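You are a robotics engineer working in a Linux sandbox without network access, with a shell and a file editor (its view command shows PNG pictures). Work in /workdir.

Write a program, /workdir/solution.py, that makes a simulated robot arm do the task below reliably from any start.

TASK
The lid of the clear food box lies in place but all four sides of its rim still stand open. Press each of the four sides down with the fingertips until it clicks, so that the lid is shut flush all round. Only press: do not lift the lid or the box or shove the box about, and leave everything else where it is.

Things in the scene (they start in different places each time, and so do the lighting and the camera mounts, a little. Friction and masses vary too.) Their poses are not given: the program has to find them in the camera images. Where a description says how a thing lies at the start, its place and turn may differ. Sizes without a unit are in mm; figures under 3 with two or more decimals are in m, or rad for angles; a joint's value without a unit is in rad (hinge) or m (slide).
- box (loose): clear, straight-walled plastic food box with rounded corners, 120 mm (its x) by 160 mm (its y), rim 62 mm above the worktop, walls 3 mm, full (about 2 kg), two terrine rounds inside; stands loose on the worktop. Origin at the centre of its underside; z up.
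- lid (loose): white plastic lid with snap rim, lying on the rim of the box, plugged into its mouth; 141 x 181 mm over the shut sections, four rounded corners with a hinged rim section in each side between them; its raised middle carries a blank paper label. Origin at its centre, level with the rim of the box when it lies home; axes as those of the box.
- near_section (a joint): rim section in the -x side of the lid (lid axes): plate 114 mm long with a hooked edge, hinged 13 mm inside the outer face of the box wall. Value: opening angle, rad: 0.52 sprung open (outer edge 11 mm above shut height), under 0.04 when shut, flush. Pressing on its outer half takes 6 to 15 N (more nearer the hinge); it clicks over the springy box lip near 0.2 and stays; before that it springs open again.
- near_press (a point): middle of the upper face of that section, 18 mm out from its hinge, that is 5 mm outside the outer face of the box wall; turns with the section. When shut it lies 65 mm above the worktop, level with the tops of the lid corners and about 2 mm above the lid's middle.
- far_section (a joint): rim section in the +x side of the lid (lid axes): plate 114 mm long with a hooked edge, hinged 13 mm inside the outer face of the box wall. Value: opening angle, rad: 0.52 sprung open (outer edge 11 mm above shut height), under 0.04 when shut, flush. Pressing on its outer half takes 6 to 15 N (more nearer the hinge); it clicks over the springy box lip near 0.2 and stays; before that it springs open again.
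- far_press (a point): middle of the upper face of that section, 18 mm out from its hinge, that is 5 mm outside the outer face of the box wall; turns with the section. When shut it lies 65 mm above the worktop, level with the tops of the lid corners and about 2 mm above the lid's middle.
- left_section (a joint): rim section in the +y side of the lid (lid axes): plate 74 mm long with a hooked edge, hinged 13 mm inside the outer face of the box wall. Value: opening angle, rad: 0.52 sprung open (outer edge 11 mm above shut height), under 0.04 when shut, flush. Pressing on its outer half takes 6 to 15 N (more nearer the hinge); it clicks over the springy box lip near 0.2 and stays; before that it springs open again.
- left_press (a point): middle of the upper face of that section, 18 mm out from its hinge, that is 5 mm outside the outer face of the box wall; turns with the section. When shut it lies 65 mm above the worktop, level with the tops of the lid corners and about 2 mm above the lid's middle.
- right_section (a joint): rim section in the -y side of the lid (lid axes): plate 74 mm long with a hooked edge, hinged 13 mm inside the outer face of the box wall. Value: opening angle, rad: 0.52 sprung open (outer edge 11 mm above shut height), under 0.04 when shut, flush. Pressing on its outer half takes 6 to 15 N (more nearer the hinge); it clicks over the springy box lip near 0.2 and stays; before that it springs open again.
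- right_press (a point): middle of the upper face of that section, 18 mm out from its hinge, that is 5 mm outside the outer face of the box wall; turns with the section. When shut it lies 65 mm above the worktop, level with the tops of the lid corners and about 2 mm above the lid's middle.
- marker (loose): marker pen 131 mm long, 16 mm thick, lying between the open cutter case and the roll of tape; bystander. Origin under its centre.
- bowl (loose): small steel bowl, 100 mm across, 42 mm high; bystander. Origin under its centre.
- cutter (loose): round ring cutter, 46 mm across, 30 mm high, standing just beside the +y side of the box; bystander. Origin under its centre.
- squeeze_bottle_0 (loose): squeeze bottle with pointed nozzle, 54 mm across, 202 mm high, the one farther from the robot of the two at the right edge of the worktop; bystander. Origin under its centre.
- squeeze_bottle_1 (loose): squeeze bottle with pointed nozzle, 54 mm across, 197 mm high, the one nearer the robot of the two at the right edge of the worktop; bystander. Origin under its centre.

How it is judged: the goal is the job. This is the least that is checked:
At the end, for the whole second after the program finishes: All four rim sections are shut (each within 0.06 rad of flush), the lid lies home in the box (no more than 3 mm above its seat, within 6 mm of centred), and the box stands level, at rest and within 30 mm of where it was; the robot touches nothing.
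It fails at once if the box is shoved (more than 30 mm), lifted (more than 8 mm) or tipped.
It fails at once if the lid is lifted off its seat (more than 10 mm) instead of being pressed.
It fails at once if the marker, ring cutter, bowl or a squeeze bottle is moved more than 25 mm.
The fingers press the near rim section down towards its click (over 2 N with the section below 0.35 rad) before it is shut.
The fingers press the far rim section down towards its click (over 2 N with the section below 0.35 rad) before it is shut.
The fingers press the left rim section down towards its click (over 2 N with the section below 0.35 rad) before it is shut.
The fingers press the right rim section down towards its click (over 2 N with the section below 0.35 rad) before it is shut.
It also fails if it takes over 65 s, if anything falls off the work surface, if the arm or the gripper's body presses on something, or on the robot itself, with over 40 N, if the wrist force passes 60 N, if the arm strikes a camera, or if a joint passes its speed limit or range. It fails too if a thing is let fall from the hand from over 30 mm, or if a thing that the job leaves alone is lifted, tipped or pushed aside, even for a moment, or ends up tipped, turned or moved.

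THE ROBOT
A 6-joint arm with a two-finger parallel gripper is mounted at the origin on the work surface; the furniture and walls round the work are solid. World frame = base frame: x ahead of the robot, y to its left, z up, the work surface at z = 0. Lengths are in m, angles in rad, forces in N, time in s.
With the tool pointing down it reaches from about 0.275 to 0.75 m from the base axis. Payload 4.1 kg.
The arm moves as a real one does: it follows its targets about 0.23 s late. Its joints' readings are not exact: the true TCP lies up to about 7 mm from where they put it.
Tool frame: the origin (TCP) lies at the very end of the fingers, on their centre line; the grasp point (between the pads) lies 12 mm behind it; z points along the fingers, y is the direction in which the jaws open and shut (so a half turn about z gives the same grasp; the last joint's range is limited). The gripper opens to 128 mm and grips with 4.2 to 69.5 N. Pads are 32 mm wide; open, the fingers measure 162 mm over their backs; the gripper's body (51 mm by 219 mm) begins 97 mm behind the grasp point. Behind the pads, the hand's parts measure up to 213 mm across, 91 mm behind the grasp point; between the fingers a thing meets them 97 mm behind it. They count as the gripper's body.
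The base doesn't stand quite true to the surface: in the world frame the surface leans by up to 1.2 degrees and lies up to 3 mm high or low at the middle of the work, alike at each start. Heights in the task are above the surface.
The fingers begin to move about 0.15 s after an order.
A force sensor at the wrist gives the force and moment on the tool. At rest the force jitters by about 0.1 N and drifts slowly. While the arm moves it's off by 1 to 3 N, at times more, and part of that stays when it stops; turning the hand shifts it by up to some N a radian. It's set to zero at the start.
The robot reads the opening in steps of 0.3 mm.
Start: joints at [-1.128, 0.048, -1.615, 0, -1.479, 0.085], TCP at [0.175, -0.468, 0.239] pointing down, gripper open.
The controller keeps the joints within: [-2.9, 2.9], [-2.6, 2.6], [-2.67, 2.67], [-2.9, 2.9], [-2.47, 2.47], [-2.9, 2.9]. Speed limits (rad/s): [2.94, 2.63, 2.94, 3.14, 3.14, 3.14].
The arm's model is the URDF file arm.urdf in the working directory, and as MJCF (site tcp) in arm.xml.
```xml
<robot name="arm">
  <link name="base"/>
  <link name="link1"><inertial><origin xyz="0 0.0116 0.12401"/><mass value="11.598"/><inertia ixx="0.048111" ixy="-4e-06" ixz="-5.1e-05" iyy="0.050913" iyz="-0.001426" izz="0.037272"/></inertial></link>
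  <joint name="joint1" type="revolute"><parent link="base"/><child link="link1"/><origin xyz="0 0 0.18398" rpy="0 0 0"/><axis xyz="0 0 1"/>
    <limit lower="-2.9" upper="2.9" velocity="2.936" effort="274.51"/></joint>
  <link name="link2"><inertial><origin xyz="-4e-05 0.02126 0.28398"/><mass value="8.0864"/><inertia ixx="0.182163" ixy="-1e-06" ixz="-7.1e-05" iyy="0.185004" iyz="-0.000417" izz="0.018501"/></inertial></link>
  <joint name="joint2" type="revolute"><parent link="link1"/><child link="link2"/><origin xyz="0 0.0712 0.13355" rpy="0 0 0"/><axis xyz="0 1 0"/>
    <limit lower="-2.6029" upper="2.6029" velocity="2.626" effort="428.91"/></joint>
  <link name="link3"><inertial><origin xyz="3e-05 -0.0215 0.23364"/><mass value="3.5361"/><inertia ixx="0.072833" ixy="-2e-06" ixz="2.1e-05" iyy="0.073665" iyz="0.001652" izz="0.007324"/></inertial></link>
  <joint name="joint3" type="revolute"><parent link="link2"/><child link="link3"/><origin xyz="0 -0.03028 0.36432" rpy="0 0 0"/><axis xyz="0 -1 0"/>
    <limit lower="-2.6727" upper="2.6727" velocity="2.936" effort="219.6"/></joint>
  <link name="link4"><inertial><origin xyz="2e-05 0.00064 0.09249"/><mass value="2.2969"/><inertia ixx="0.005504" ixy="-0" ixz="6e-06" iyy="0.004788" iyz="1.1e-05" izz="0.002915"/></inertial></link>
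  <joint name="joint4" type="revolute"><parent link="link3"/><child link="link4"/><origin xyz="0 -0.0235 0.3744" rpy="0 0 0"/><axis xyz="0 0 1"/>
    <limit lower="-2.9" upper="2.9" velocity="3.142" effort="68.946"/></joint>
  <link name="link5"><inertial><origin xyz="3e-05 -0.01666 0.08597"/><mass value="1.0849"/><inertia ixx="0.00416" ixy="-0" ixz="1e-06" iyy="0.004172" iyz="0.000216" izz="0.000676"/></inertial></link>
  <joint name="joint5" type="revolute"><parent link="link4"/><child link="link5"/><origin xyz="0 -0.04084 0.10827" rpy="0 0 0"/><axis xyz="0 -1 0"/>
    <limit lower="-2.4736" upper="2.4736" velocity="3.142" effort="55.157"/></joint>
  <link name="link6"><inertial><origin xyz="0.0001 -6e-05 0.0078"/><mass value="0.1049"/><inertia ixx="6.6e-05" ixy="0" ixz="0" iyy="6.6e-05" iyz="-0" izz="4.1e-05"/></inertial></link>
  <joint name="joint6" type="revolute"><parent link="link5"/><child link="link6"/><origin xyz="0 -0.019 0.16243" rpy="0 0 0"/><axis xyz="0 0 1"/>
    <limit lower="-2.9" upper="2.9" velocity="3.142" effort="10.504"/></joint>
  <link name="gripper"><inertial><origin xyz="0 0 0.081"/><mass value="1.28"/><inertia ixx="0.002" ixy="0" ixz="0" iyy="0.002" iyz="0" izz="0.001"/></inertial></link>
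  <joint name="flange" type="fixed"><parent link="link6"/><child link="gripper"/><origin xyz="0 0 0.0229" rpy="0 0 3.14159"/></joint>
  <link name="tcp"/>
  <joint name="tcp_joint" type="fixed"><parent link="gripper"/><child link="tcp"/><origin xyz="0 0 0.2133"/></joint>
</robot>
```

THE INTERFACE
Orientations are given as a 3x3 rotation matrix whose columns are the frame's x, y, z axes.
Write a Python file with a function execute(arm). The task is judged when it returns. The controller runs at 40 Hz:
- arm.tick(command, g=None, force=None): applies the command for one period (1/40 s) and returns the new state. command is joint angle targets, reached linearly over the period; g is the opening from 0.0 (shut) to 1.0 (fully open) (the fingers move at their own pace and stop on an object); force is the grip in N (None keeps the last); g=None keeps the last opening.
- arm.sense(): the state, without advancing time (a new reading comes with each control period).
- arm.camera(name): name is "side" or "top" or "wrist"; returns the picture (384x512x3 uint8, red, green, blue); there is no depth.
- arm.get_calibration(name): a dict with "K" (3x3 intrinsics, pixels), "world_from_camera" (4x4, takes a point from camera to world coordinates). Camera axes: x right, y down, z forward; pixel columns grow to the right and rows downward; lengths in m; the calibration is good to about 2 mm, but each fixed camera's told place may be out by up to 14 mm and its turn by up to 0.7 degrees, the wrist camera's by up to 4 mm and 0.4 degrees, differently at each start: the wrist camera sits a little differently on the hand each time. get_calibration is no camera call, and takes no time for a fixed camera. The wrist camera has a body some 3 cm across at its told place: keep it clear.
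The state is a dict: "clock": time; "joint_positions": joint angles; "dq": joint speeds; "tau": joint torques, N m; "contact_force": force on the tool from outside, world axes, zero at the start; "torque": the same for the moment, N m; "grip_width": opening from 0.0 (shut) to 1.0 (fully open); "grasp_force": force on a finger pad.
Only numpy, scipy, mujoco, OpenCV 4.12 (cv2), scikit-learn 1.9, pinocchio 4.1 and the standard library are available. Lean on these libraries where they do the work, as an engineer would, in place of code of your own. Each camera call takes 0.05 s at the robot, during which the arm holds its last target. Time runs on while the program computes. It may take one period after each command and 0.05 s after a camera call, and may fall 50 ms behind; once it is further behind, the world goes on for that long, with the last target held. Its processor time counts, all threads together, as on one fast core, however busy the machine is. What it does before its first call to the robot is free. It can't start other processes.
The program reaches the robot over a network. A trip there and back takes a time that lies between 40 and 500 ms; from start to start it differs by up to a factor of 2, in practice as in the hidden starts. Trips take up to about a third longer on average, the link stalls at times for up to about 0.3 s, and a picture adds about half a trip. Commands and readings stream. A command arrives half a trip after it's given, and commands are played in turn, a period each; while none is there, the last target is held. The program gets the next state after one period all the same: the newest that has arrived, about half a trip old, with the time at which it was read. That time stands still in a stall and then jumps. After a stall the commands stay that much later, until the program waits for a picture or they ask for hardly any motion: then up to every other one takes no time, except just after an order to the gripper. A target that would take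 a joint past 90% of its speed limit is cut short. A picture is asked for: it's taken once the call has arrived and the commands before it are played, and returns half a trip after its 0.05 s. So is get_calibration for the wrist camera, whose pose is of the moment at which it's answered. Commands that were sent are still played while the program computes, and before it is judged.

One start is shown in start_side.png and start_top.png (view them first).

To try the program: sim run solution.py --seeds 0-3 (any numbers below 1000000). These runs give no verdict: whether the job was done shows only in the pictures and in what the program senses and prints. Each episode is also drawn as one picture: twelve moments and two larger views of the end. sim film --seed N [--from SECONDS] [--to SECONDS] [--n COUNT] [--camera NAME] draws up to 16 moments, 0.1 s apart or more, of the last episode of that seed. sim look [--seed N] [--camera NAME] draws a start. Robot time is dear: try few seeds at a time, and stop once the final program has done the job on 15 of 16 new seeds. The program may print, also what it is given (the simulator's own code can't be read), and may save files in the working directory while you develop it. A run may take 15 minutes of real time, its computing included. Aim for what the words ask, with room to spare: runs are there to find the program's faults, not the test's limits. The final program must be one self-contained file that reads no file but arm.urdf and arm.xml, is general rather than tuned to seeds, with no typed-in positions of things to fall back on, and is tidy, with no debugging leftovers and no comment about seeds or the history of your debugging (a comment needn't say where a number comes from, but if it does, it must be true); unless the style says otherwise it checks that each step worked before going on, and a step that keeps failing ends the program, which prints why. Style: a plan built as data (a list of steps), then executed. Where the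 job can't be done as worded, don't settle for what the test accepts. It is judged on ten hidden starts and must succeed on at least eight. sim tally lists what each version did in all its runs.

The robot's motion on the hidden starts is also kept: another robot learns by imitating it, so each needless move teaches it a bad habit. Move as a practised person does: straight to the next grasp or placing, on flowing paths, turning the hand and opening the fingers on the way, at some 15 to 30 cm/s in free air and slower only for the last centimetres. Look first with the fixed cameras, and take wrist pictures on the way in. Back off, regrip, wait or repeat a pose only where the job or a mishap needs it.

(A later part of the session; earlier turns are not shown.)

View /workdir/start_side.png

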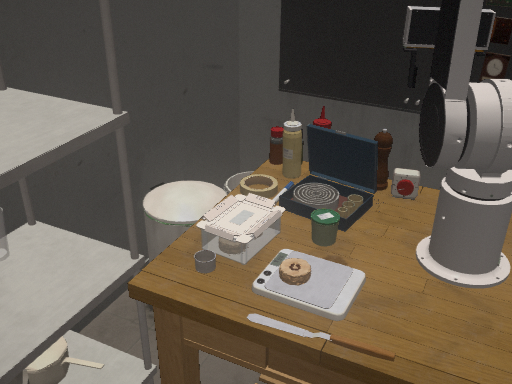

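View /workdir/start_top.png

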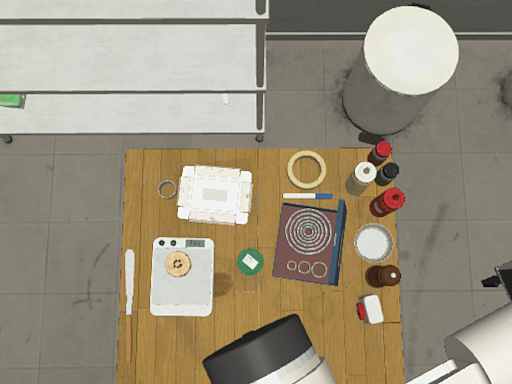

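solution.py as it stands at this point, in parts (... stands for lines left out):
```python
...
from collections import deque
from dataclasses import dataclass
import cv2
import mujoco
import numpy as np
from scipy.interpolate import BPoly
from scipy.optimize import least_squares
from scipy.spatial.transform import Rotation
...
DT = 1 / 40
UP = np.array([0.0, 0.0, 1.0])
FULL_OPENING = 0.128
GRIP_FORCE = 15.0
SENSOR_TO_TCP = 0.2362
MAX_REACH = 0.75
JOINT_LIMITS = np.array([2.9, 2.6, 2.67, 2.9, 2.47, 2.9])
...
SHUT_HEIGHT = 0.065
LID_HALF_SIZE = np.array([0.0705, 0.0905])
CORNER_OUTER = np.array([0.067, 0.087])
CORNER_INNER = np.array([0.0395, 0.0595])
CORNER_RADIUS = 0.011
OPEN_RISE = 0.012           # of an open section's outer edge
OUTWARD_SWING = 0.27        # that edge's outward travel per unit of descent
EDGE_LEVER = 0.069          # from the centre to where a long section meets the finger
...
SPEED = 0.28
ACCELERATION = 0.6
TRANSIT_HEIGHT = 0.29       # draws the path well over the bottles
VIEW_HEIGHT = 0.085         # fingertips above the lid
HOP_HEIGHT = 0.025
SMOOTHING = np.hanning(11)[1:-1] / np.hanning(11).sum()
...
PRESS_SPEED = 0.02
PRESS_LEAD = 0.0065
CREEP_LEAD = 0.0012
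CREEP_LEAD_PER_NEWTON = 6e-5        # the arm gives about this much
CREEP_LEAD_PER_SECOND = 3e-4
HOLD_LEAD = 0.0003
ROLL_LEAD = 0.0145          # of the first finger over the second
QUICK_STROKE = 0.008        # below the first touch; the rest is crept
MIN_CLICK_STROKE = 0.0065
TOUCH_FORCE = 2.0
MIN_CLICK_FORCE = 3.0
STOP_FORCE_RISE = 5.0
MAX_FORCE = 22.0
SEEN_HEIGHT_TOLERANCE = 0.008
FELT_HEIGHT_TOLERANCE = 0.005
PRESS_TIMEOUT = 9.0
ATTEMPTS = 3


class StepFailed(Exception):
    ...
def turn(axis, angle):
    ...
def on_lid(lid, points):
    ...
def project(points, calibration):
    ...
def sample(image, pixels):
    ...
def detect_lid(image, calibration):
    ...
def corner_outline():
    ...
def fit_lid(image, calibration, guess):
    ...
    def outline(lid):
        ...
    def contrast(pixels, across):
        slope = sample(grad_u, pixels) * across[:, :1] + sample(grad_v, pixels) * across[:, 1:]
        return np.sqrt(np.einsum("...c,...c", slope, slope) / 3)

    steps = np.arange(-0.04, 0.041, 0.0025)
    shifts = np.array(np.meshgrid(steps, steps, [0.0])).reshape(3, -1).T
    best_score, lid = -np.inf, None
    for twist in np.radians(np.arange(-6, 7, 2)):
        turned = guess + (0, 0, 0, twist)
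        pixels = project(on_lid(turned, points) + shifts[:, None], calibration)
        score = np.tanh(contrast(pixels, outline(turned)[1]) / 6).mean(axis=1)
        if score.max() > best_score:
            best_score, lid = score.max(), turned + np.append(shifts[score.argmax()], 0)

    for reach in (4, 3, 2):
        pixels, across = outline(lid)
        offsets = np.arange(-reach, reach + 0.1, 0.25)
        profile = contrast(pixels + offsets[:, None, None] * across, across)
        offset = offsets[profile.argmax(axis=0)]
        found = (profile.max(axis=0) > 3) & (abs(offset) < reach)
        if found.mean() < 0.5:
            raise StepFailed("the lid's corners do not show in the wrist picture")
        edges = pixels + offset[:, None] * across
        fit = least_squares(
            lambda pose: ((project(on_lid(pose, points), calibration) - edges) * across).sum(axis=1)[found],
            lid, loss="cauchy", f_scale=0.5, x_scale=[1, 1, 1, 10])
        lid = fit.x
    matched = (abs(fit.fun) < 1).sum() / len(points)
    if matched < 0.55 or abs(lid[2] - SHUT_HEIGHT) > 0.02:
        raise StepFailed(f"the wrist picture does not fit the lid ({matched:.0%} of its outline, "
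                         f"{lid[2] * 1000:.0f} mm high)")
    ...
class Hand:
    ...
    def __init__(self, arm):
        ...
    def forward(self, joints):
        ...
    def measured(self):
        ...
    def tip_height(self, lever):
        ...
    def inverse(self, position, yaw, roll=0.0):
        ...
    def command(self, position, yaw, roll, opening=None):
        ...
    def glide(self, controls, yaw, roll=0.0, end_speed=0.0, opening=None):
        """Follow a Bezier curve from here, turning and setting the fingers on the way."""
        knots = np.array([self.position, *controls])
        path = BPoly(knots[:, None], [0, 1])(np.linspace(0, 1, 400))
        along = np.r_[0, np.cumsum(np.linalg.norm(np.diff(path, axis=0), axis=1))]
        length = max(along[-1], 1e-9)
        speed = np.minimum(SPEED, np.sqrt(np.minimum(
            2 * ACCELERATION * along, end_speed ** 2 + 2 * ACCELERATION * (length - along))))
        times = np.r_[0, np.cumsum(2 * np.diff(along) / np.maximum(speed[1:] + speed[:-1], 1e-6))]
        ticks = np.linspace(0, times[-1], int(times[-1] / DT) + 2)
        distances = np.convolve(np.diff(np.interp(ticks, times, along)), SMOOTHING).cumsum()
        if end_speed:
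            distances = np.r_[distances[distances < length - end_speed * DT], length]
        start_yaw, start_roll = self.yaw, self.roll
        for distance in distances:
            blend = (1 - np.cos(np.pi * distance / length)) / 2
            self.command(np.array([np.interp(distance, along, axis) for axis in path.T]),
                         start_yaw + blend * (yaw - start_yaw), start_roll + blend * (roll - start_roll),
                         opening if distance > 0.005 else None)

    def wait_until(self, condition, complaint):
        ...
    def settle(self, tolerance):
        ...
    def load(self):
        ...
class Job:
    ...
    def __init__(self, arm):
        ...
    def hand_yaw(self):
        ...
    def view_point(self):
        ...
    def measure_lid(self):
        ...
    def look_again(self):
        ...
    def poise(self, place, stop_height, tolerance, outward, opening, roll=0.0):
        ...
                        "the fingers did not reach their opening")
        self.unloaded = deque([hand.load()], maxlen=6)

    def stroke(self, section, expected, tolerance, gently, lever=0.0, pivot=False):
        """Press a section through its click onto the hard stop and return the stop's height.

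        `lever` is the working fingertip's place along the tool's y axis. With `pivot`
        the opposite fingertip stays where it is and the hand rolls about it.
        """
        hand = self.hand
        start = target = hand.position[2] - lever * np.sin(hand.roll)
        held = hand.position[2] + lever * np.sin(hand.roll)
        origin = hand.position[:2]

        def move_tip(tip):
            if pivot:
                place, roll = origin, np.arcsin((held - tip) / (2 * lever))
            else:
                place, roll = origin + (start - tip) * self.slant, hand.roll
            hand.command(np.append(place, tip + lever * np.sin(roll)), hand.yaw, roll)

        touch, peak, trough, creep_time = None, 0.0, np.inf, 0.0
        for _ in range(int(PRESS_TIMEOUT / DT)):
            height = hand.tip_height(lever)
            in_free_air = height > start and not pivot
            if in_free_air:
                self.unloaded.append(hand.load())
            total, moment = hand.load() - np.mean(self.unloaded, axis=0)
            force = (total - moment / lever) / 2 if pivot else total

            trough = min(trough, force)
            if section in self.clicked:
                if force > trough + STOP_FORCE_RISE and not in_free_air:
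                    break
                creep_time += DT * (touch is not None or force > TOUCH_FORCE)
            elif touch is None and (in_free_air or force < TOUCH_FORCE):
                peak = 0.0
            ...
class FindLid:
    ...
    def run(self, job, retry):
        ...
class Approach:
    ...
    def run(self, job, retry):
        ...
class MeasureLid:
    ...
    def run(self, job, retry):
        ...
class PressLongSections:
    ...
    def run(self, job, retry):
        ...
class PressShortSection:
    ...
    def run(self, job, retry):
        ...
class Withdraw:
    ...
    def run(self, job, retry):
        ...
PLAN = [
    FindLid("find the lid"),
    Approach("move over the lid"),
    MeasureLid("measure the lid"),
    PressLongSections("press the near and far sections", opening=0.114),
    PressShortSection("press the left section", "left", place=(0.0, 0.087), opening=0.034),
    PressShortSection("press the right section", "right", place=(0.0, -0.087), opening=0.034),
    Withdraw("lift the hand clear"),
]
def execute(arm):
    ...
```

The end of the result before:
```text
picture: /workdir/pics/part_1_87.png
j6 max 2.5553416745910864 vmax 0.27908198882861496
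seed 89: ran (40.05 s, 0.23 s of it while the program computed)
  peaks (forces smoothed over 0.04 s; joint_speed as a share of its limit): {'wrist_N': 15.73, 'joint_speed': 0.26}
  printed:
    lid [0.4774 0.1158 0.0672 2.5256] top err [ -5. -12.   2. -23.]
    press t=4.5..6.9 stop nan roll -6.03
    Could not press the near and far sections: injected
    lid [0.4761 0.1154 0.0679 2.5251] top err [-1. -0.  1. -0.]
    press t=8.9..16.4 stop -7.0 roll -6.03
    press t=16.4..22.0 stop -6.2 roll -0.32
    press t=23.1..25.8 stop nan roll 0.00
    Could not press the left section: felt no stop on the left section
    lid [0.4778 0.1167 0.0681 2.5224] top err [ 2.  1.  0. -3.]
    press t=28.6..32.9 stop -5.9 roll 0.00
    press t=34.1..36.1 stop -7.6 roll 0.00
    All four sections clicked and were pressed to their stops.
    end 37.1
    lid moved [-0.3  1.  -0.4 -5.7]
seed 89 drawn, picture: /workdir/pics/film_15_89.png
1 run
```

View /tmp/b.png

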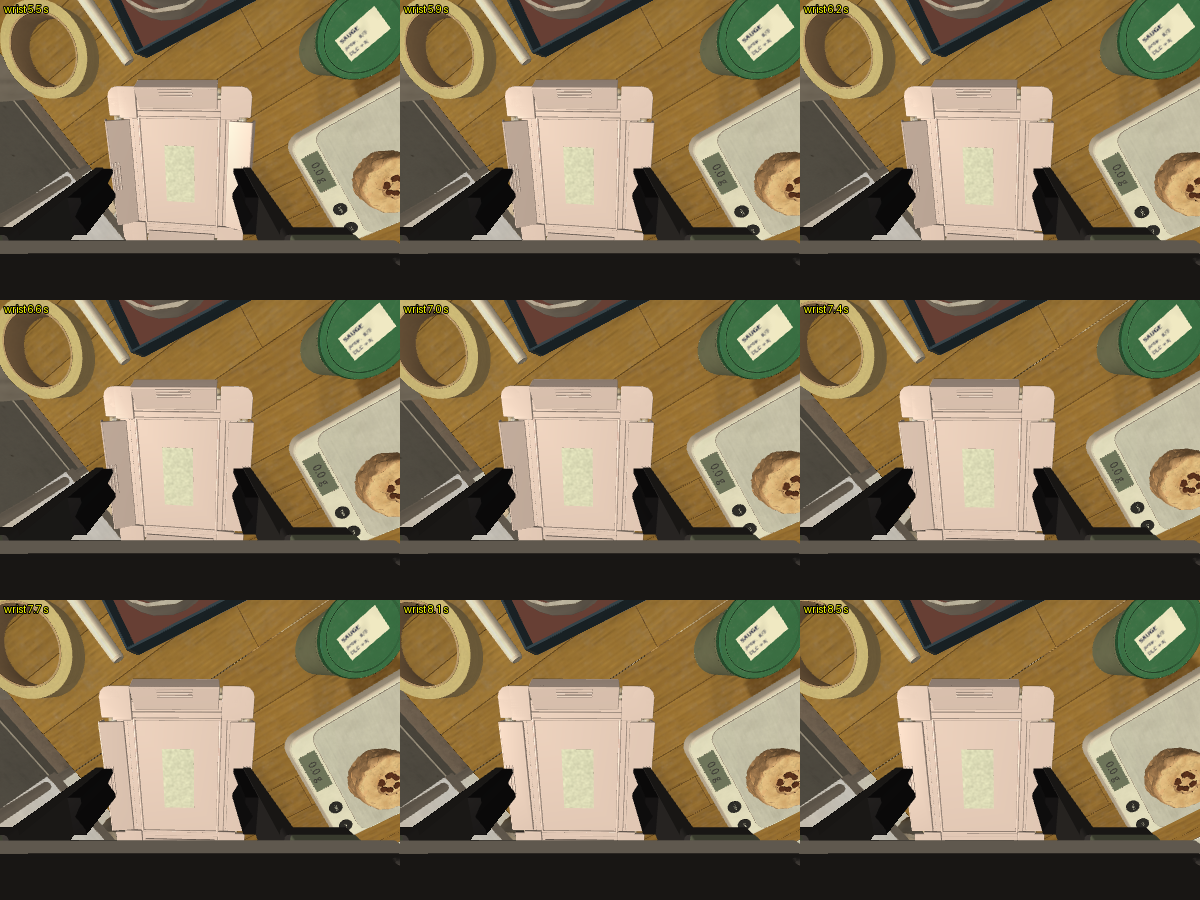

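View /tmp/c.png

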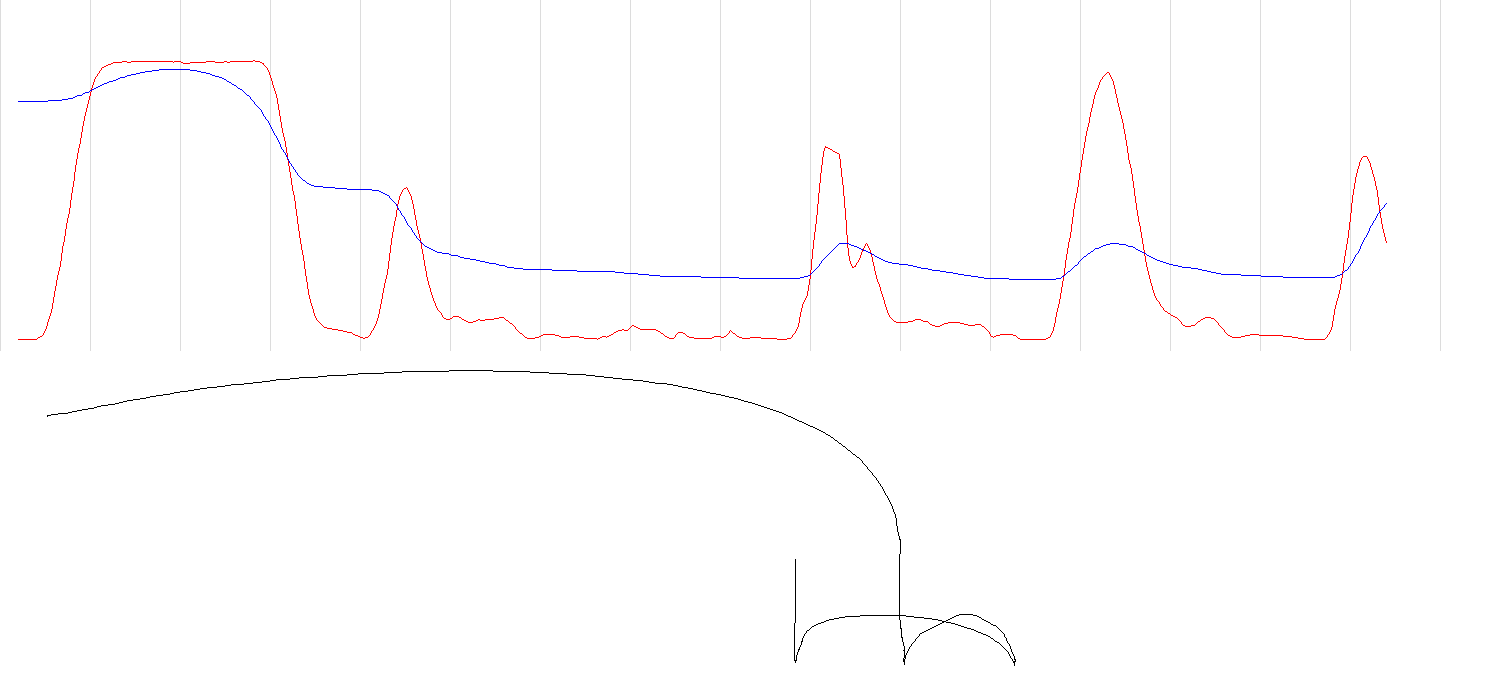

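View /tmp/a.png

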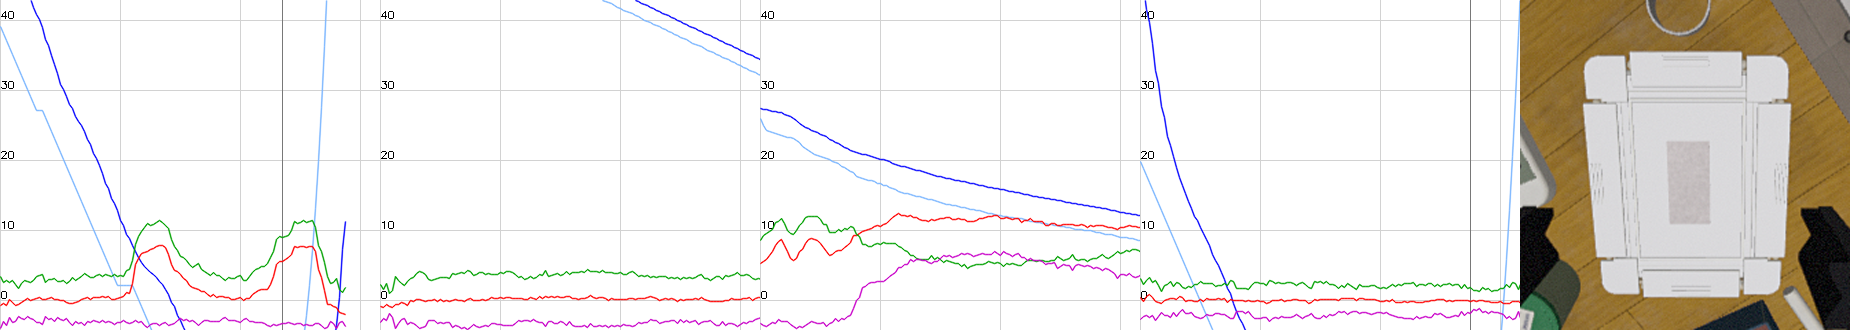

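```bash
cd /workdir; cat > dev/d.py <<'E'
import sys,glob,pickle,numpy as np,cv2
sys.path.insert(0,'.')
import solution as S
from scipy.spatial.transform import Rotation as Ro
np.set_printoptions(precision=4,suppress=True)
R=[pickle.load(open(f,'rb')) for f in sorted(glob.glob('dev/run_*.pkl'))]
t=[]
for log,shots,info in R[2:]:
    _,im,c=shots[1];lid=S.fit_lid(im,c,info['fit'][0][0])
    dark=im.max(2)<28
    rows=[200+np.argmax(dark[200:260,a:b].mean(1)>.5) for a,b in ((124,134),(318,330))]
    l=np.where(dark[224:228,:225].mean(0)>.7)[0].max();r=225+np.where(dark[224:228,225:].mean(0)>.7)[0].min()
    print(lid,[round((p[2]-lid[2])*1e3,1) for p in info['press']],rows,l,r)
    b=cv2.resize(im,None,fx=4,fy=4,interpolation=cv2.INTER_CUBIC)
    for u in S.project(S.on_lid(lid,S.corner_outline()[0]),c): cv2.circle(b,tuple(((u+.5)*4-.5).round().astype(int)),2,(255,0,0),-1)
    t.append(b[300:1250,450:1400])
cv2.imwrite('/tmp/a.png',np.hstack([t[-3],t[-1]])[...,::-1])
E
python3 dev/d.py
```

View /tmp/a.png

```text
[0.6031 0.1519 0.061  0.5586] [np.float64(-0.0), np.float64(-1.8), np.float64(-0.8), np.float64(0.3)] [np.int64(216), np.int64(217)] 132 321
[ 0.4765  0.1304  0.0597 -0.621 ] [np.float64(0.6), np.float64(1.8), np.float64(0.7), np.float64(2.5)] [np.int64(220), np.int64(220)] 136 318
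Traceback (most recent call last):
  File "/workdir/dev/d.py", line 12, in <module>
    l=np.where(dark[224:228,:225].mean(0)>.7)[0].max();r=225+np.where(dark[224:228,225:].mean(0)>.7)[0].min()
ValueError: zero-size array to reduction operation maximum which has no identity
```

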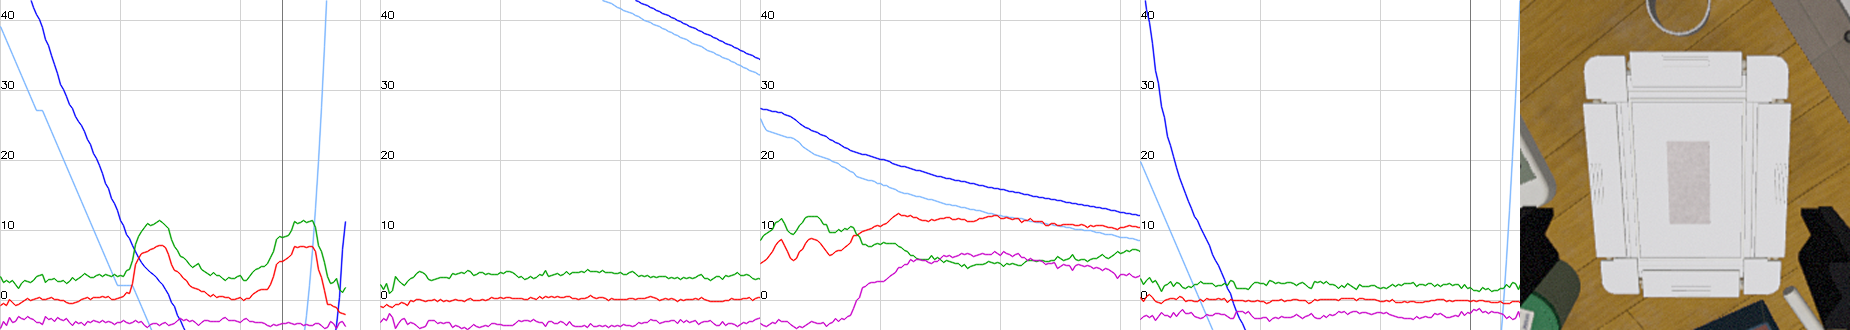

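```bash
cd /workdir; sed -i 's/im.max(2)<28/im.max(2)<45/' dev/d.py; python3 dev/d.py | sed 's/np.float64//g;s/np.int64//g'
```

View /tmp/a.png

```text
[0.6031 0.1519 0.061  0.5586] [(-0.0), (-1.8), (-0.8), (0.3)] [(215), (216)] 133 320
[ 0.4765  0.1304  0.0597 -0.621 ] [(0.6), (1.8), (0.7), (2.5)] [(220), (220)] 136 317
[0.5896 0.1397 0.0602 0.2728] [(0.8), (-0.6), (-0.2), (1.5)] [(216), (216)] 133 321
[0.5727 0.2308 0.0596 0.7704] [(0.5), (-1.4), (-0.2), (0.8)] [(211), (212)] 132 323
[ 0.4791  0.1032  0.06   -0.5689] [(1.6), (1.4), (0.5), (2.5)] [(219), (218)] 132 313
Traceback (most recent call last):
  File "/workdir/dev/d.py", line 12, in <module>
    l=np.where(dark[224:228,:225].mean(0)>.7)[0].max();r=225+np.where(dark[224:228,225:].mean(0)>.7)[0].min()
                                                             ~~~~~~~~~~~~~~~~~~~~~~~~~~~~~~~~~~~~~~~~~~~~~~^^
ValueError: zero-size array to reduction operation minimum which has no identity
```

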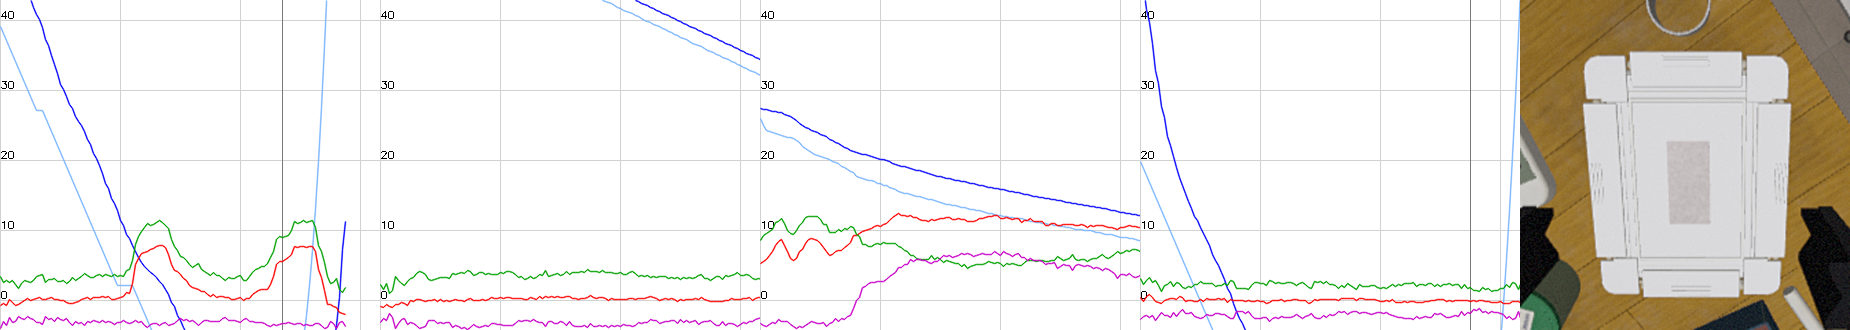

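```bash
cd /workdir; cat > dev/d.py <<'E'
import sys,glob,pickle,numpy as np,cv2
sys.path.insert(0,'.')
import solution as S
from scipy.spatial.transform import Rotation as Ro
np.set_printoptions(precision=1,suppress=True)
R=[pickle.load(open(f,'rb')) for f in sorted(glob.glob('dev/run_*.pkl'))]
t=[];ls=S.least_squares;on=S.on_lid;last={}
def spy(f,x,**k):
    r=ls(f,x,**k);last['f']=f;last['r']=r;return r
S.least_squares=spy
S.on_lid=lambda lid,p: on(lid,p) if len(lid)==4 else np.asarray(p)@Ro.from_euler('ZYX',lid[3:]).as_matrix().T+lid[:3]
for log,shots,info in R[2:]:
    _,im,c=shots[1];lid=S.fit_lid(im,c,info['fit'][0][0])
    r6=ls(last['f'],np.r_[lid,0,0],loss='cauchy',f_scale=.5)
    print(lid[:3]*1e3,'stops',np.array([p[2] for p in info['press']])*1e3,'inl',(abs(last['r'].fun)<1).sum()/64,'6dof',r6.x[:3]*1e3,np.degrees(r6.x[4:]),(abs(r6.fun)<1).sum()/64)
    b=cv2.resize(im,None,fx=4,fy=4,interpolation=cv2.INTER_CUBIC)
    for u in S.project(on(lid,S.corner_outline()[0]),c): cv2.circle(b,tuple(((u+.5)*4-.5).round().astype(int)),2,(255,0,0),-1)
    t.append(b[300:1250,450:1400])
cv2.imwrite('/tmp/d.png',np.hstack([t[-3],t[-1]])[...,::-1])
E
python3 dev/d.py
```

View /tmp/d.png

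```text
[603.1 151.9  61. ] stops [61.  59.2 60.2 61.3] inl 0.859375 6dof [603.2 152.   61.3] [ 0.5 -0.3] 0.875
[476.5 130.4  59.7] stops [60.3 61.5 60.3 62.2] inl 0.875 6dof [476.6 130.5  61.5] [-0.2 -1.4] 0.875
[589.6 139.7  60.2] stops [61.  59.6 60.1 61.8] inl 0.859375 6dof [589.7 139.8  60.6] [ 0.6 -0.3] 0.90625
[572.7 230.8  59.6] stops [60.2 58.2 59.5 60.4] inl 0.921875 6dof [572.8 231.1  60.2] [ 1.1 -0.8] 0.96875
[479.1 103.2  60. ] stops [61.6 61.5 60.6 62.5] inl 0.90625 6dof [479.2 103.5  61.1] [ 0.5 -1.4] 0.90625
[581.4 214.6  60.7] stops [60.5 58.7 59.2 60.8] inl 0.90625 6dof [581.5 214.8  61.1] [ 0.4 -0.6] 0.890625
[477.4 115.8  67.2] stops [ nan 60.9 61.6  nan 62.2 60.5] inl 0.9375 6dof [477.5 115.9  65.6] [-0.1  1.3] 0.96875
```

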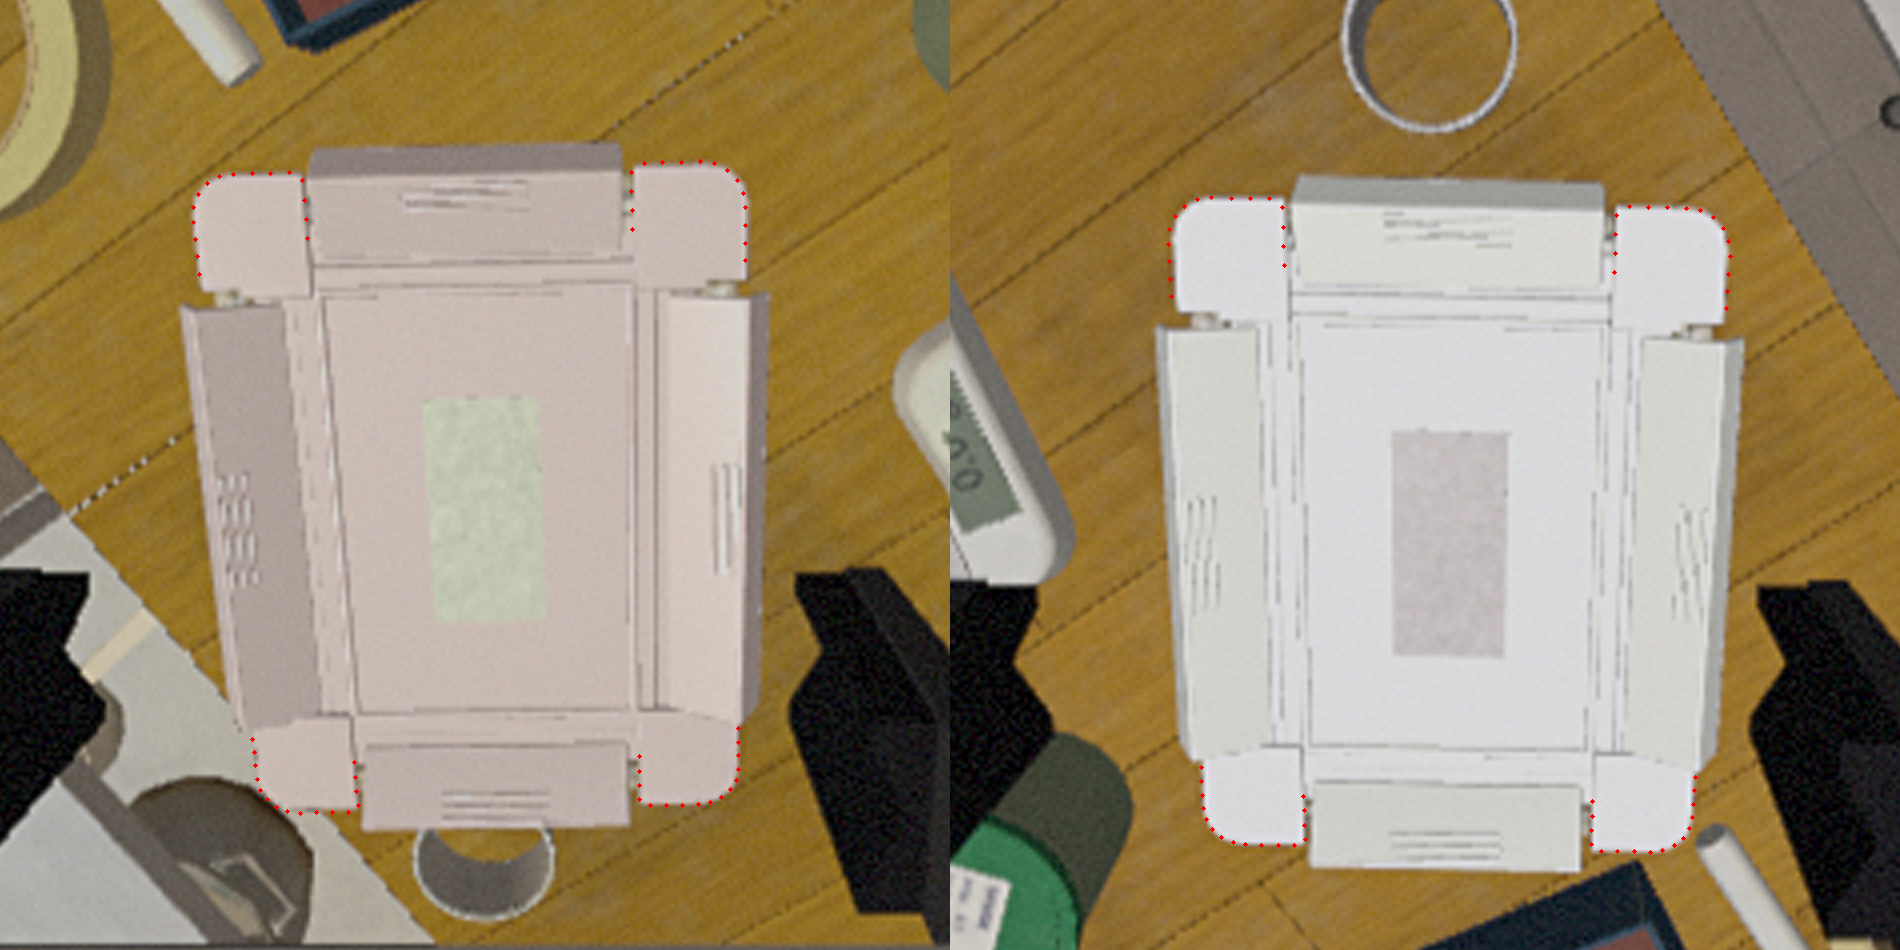

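```bash
cd /workdir; python3 - <<'E'
s=open('solution.py').read()
def rep(a,b):
    global s
    assert s.count(a)==1,a
    s=s.replace(a,b)
rep(s[s.index("        edges = pixels + offset"):s.index("    matched =")],'''        edges = pixels + offset[:, None] * across

        def misfit(pose):
            leaning = points @ turn("xy", pose[4:]).T
            return ((project(on_lid(pose[:4], leaning), calibration) - edges) * across).sum(axis=1)[found]

        fit = least_squares(misfit, np.r_[lid, 0, 0], loss="cauchy", f_scale=0.5, x_scale="jac")
        lid = fit.x[:4]
''')
rep("SEEN_HEIGHT_TOLERANCE = 0.008","SEEN_HEIGHT_TOLERANCE = 0.009")
rep("        if end_speed:\n","        if end_speed:       # leave out the smoothed stop: the motion goes on\n")
rep("            trough = min(trough, force)\n","            # The force peaks as the hook passes the lip, sinks, and rises again at the stop.\n            trough = min(trough, force)\n")
rep("        the opposite fingertip stays where it is and the hand rolls about it.\n","        the opposite fingertip stays where it is and the hand rolls about it. `gently`\n        creeps all the way, for a section that may be shut already.\n")
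open('solution.py','w').write(s)
E
python3 - <<'E'
import sys,glob,pickle,numpy as np,time
sys.path.insert(0,'/workdir');import solution as S
np.set_printoptions(precision=1,suppress=True);rng=np.random.default_rng(0)
for f in sorted(glob.glob('/workdir/dev/run_*.pkl')):
    log,shots,info=pickle.load(open(f,'rb'));_,im,c=shots[1];t=time.process_time();l=S.fit_lid(im,c,info['fit'][0][0]);t=time.process_time()-t
    e=[]
    for _ in range(25):
        g=l+rng.uniform(-1,1,4)*[.033,.033,0,.08];g[2]=.065
        try:e.append(abs(S.fit_lid(im,c,g)-l))
        except S.StepFailed as x:print(x)
    print(l*1e3,round(t,3),np.max(e,0)*1e3)
E
sed -n '255,460p' solution.py
```

```text
[567.9 181.7  60.9 -74.4] 0.135 [0.1 0.  0.2 0.5]
[603.2 152.1  61.1 559.4] 0.114 [0.1 0.1 0.1 0.5]
[603.2 152.1  61.4 559.9] 0.111 [0.1 0.1 0.2 0.7]
[ 476.7  130.4   61.6 -619.8] 0.115 [0.1 0.1 0.2 0.5]
[589.8 139.9  60.7 272.9] 0.099 [0.1 0.1 0.1 0.4]
[572.8 231.1  60.1 770.8] 0.103 [0.1 0.  0.2 0.9]
[ 479.1  103.5   61.2 -571.1] 0.1 [0.1 0.1 0.2 0.5]
[581.5 214.8  61.1 374.9] 0.109 [0.1 0.1 0.1 1. ]
[ 477.5  115.9   65.9 2526.3] 0.113 [0.  0.  0.1 0.4]

    def wait_until(self, condition, complaint):
        for _ in range(int(2.0 / DT)):
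            if condition():
                return
            self.state = self.arm.tick(self.joints)
        raise StepFailed(complaint)

    def settle(self, tolerance):
        self.wait_until(lambda: np.linalg.norm(self.measured()[0] - self.position) < tolerance,
                        "the hand did not arrive")

    def load(self):
        """Upward force on the fingertips and its moment about the tool's x axis at the TCP."""
        axes = self.measured()[1]
        force = np.asarray(self.state["contact_force"])
        moment = self.state["torque"] - np.cross(SENSOR_TO_TCP * axes[:, 2], force)
        return np.array([force[2], moment @ axes[:, 0]])


# ---------------------------------------------------------------- steps

class Job:
    """What is known so far."""

    def __init__(self, arm):
        self.arm = arm
        self.hand = Hand(arm)
        self.lid = None
        self.stop_height = None     # fingertip reading on the shut sections, once felt
        self.clicked = set()
        self.slant = None           # sideways travel of a stroke per unit of descent
        self.unloaded = None        # recent force sensor readings in free air

    def hand_yaw(self):
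        """The yaw at which the jaws open along the lid's x axis."""
        return self.lid[3] - np.pi / 2

    def view_point(self):
        return on_lid(self.lid, VIEW_HEIGHT * UP)

    def measure_lid(self):
        self.hand.settle(0.003)
        self.lid = fit_lid(self.arm.camera("wrist"), self.arm.get_calibration("wrist"), self.lid)

    def look_again(self):
        """Rise to the viewing pose with the fingers open and measure the lid anew."""
        hand, view = self.hand, self.view_point()
        hand.glide([np.append(hand.position[:2], view[2]), view], self.hand_yaw(), opening=FULL_OPENING)
        hand.wait_until(lambda: hand.state["grip_width"] > 0.9, "the fingers did not open")
        self.measure_lid()

    def poise(self, place, stop_height, tolerance, outward, opening, roll=0.0):
        """Arc over to the start of a stroke that will end at `place` on the lid.

        The stroke slants along `outward` (lid axes) with the section's edge, which
        would otherwise drag the box. The hand arrives going down at pressing speed.
        """
        hand, rise = self.hand, OPEN_RISE + tolerance
        self.slant = OUTWARD_SWING * turn("z", self.lid[3])[:2, :2] @ outward
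        height = stop_height + rise + EDGE_LEVER * abs(np.sin(roll))
        goal = np.append(on_lid(self.lid, (*place, 0))[:2] - rise * self.slant, height)
        leave = np.append(hand.position[:2], height + HOP_HEIGHT)
        hand.glide([leave, goal + HOP_HEIGHT * UP, goal], self.hand_yaw(), roll, PRESS_SPEED, opening)
        hand.wait_until(lambda: abs(hand.state["grip_width"] * FULL_OPENING - opening) < 0.008,
                        "the fingers did not reach their opening")
        self.unloaded = deque([hand.load()], maxlen=6)

    def stroke(self, section, expected, tolerance, gently, lever=0.0, pivot=False):
        """Press a section through its click onto the hard stop and return the stop's height.

        `lever` is the working fingertip's place along the tool's y axis. With `pivot`
        the opposite fingertip stays where it is and the hand rolls about it. `gently`
        creeps all the way, for a section that may be shut already.
        """
        hand = self.hand
        start = target = hand.position[2] - lever * np.sin(hand.roll)
        held = hand.position[2] + lever * np.sin(hand.roll)
        origin = hand.position[:2]

        def move_tip(tip):
            if pivot:
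                place, roll = origin, np.arcsin((held - tip) / (2 * lever))
            else:
                place, roll = origin + (start - tip) * self.slant, hand.roll
            hand.command(np.append(place, tip + lever * np.sin(roll)), hand.yaw, roll)

        touch, peak, trough, creep_time = None, 0.0, np.inf, 0.0
        for _ in range(int(PRESS_TIMEOUT / DT)):
            height = hand.tip_height(lever)
            in_free_air = height > start and not pivot
            if in_free_air:
                self.unloaded.append(hand.load())
            total, moment = hand.load() - np.mean(self.unloaded, axis=0)
            force = (total - moment / lever) / 2 if pivot else total

            # The force peaks as the hook passes the lip, sinks, and rises again at the stop.
            trough = min(trough, force)
            if section in self.clicked:
                if force > trough + STOP_FORCE_RISE and not in_free_air:
                    break
                creep_time += DT * (touch is not None or force > TOUCH_FORCE)
            elif touch is None and (in_free_air or force < TOUCH_FORCE):
                peak = 0.0
            elif force > peak:
                touch, peak, trough = touch or height, force, force
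            elif peak < MIN_CLICK_FORCE:
                touch = None if force < TOUCH_FORCE / 2 else touch
            elif force < 0.65 * peak and touch - height > MIN_CLICK_STROKE:
                self.clicked.add(section)
            if force > MAX_FORCE or total > 2 * MAX_FORCE:
                move_tip(max(target, height))
                raise StepFailed(f"blocked with {total:.0f} N on the {section} section")
            if height < expected - tolerance:
                raise StepFailed(f"felt no stop on the {section} section")

            drag = max(trough, 0.0) + max(total - force, 0.0)
            floor = height - CREEP_LEAD - CREEP_LEAD_PER_NEWTON * drag - CREEP_LEAD_PER_SECOND * creep_time
            if not gently:
                quick_end = expected + 0.001 if touch is None else touch - QUICK_STROKE
                floor = min(floor, max(quick_end, min(height, start) - PRESS_LEAD))
            target = np.clip(floor, target - PRESS_SPEED * DT, target)
            move_tip(target)
        else:
            raise StepFailed(f"felt no click and stop on the {section} section in time")

        move_tip(max(target, height - HOLD_LEAD))
        if height > expected + tolerance:
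            self.clicked.discard(section)
            raise StepFailed(f"the {section} section stopped {(height - expected) * 1000:.0f} mm too high")
        return height


@dataclass
class FindLid:
    name: str

    def run(self, job, retry):
        job.lid = detect_lid(job.arm.camera("top"), job.arm.get_calibration("top"))
        # The lid looks the same after a half turn: take the smaller turn the wrist allows.
        change = (job.hand_yaw() - job.hand.yaw + np.pi / 2) % np.pi - np.pi / 2
        for option in (change, change - np.copysign(np.pi, change)):
            job.lid[3] = job.hand.yaw + option + np.pi / 2
            if (abs(job.hand.inverse(job.view_point(), job.hand_yaw())) < JOINT_LIMITS - 0.3).all():
                return
        raise StepFailed("the lid is out of the arm's range")


@dataclass
class Approach:
    name: str

    def run(self, job, retry):
        view = job.view_point()
        leave = np.append(0.6 * job.hand.position[:2] + 0.4 * view[:2], TRANSIT_HEIGHT)
        job.hand.glide([leave, np.append(view[:2], TRANSIT_HEIGHT), view], job.hand_yaw())
        job.hand.settle(0.003)


@dataclass
class MeasureLid:
    name: str

    def run(self, job, retry):
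        if retry:
            job.hand.glide([job.hand.position + 0.025 * UP], job.hand.yaw)
        job.measure_lid()


@dataclass
class PressLongSections:
    """One finger shuts the nearer section and holds the box there for the farther one."""
    name: str
    opening: float

    def run(self, job, retry):
        if retry:
            job.look_again()
        # The near side is the one facing the robot; the tool's y axis is the lid's -x axis.
        side = np.copysign(1.0, turn("z", job.lid[3])[:2, 0] @ job.lid[:2])
        lever = side * EDGE_LEVER
        job.poise((0, 0), job.lid[2], SEEN_HEIGHT_TOLERANCE, (-side, 0), self.opening,
                  roll=np.arcsin(ROLL_LEAD / (2 * lever)))
        near = job.stroke("near", job.lid[2], SEEN_HEIGHT_TOLERANCE, retry, lever)
        far = job.stroke("far", near, FELT_HEIGHT_TOLERANCE, retry, -lever, pivot=True)
        job.stop_height = (near + far) / 2


@dataclass
class PressShortSection:
    """Two fingers, a little apart, so that the one over the worktop can take the load."""
    name: str
    section: str
    place: tuple
    opening: float

    def run(self, job, retry):
        if retry:
            job.look_again()
        job.poise(self.place, job.stop_height, FELT_HEIGHT_TOLERANCE, np.sign(self.place), self.opening)
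        job.stroke(self.section, job.stop_height, FELT_HEIGHT_TOLERANCE, retry)


@dataclass
class Withdraw:
    name: str
```

```bash
cd /workdir; python3 - <<'E'
s=open('solution.py').read()
def rep(a,b):
    global s
    assert s.count(a)==1,a
    s=s.replace(a,b)
rep("        touch, peak, trough, creep_time = None, 0.0, np.inf, 0.0\n","        # The touch is put at the last free reading, as a stalled link can hide the true one.\n        last_free, touch = start, None\n        peak, trough, creep_time = 0.0, np.inf, 0.0\n")
rep("                peak = 0.0\n","                last_free, peak = height, 0.0\n")
rep("touch or height, force, force","last_free, force, force")
rep('''                move_tip(max(target, height))
''','''                move_tip(max(target, height))
                if height < expected + tolerance:
                    self.clicked.add(section)       # at shut height: the next attempt checks it
''')
open('solution.py','w').write(s)
E
cat > dev/fault.py <<'E'
_st=Job.stroke
def _stroke(job,sec,expected,tol,gently,lever=0.,**k):
    hand=job.hand;cmd=hand.command;n=[0]
    def command(*a):
        old=hand.state;h=hand.tip_height(lever);cmd(*a)
        if not gently and h<expected+(.0105 if sec=='left' else .012) and n[0]<12:n[0]+=1;hand.state=old
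    hand.command=command
    try:return _st(job,sec,expected,tol,gently,lever,**k)
    finally:del hand.command
Job.stroke=_stroke
E
python3 dev/wrap.py dev/fault.py; sim run dev/logged.py --seeds 94;  python3 dev/plot.py 1
```

View /tmp/a.png

```text
seed 94: ran (20.52 s, 0.17 s of it while the program computed)
  peaks (forces smoothed over 0.04 s; joint_speed as a share of its limit): {'wrist_N': 18.85, 'joint_speed': 0.37}
  printed:
    lid [ 0.4447  0.1566  0.0617 -0.2674] top err [  3.   1.  -3. -23.]
    press t=4.6..7.1 stop -0.4 roll 6.03
    press t=7.1..10.2 stop -1.0 roll -0.24
    press t=11.1..13.2 stop -1.7 roll 0.00
    press t=14.4..16.6 stop 0.3 roll 0.00
    All four sections clicked and were pressed to their stops.
    end 17.6333
    lid moved [-0.5 -0.4  0.3 -2.4]
seed 94 drawn, picture: /workdir/pics/film_16_94.png
1 run
```

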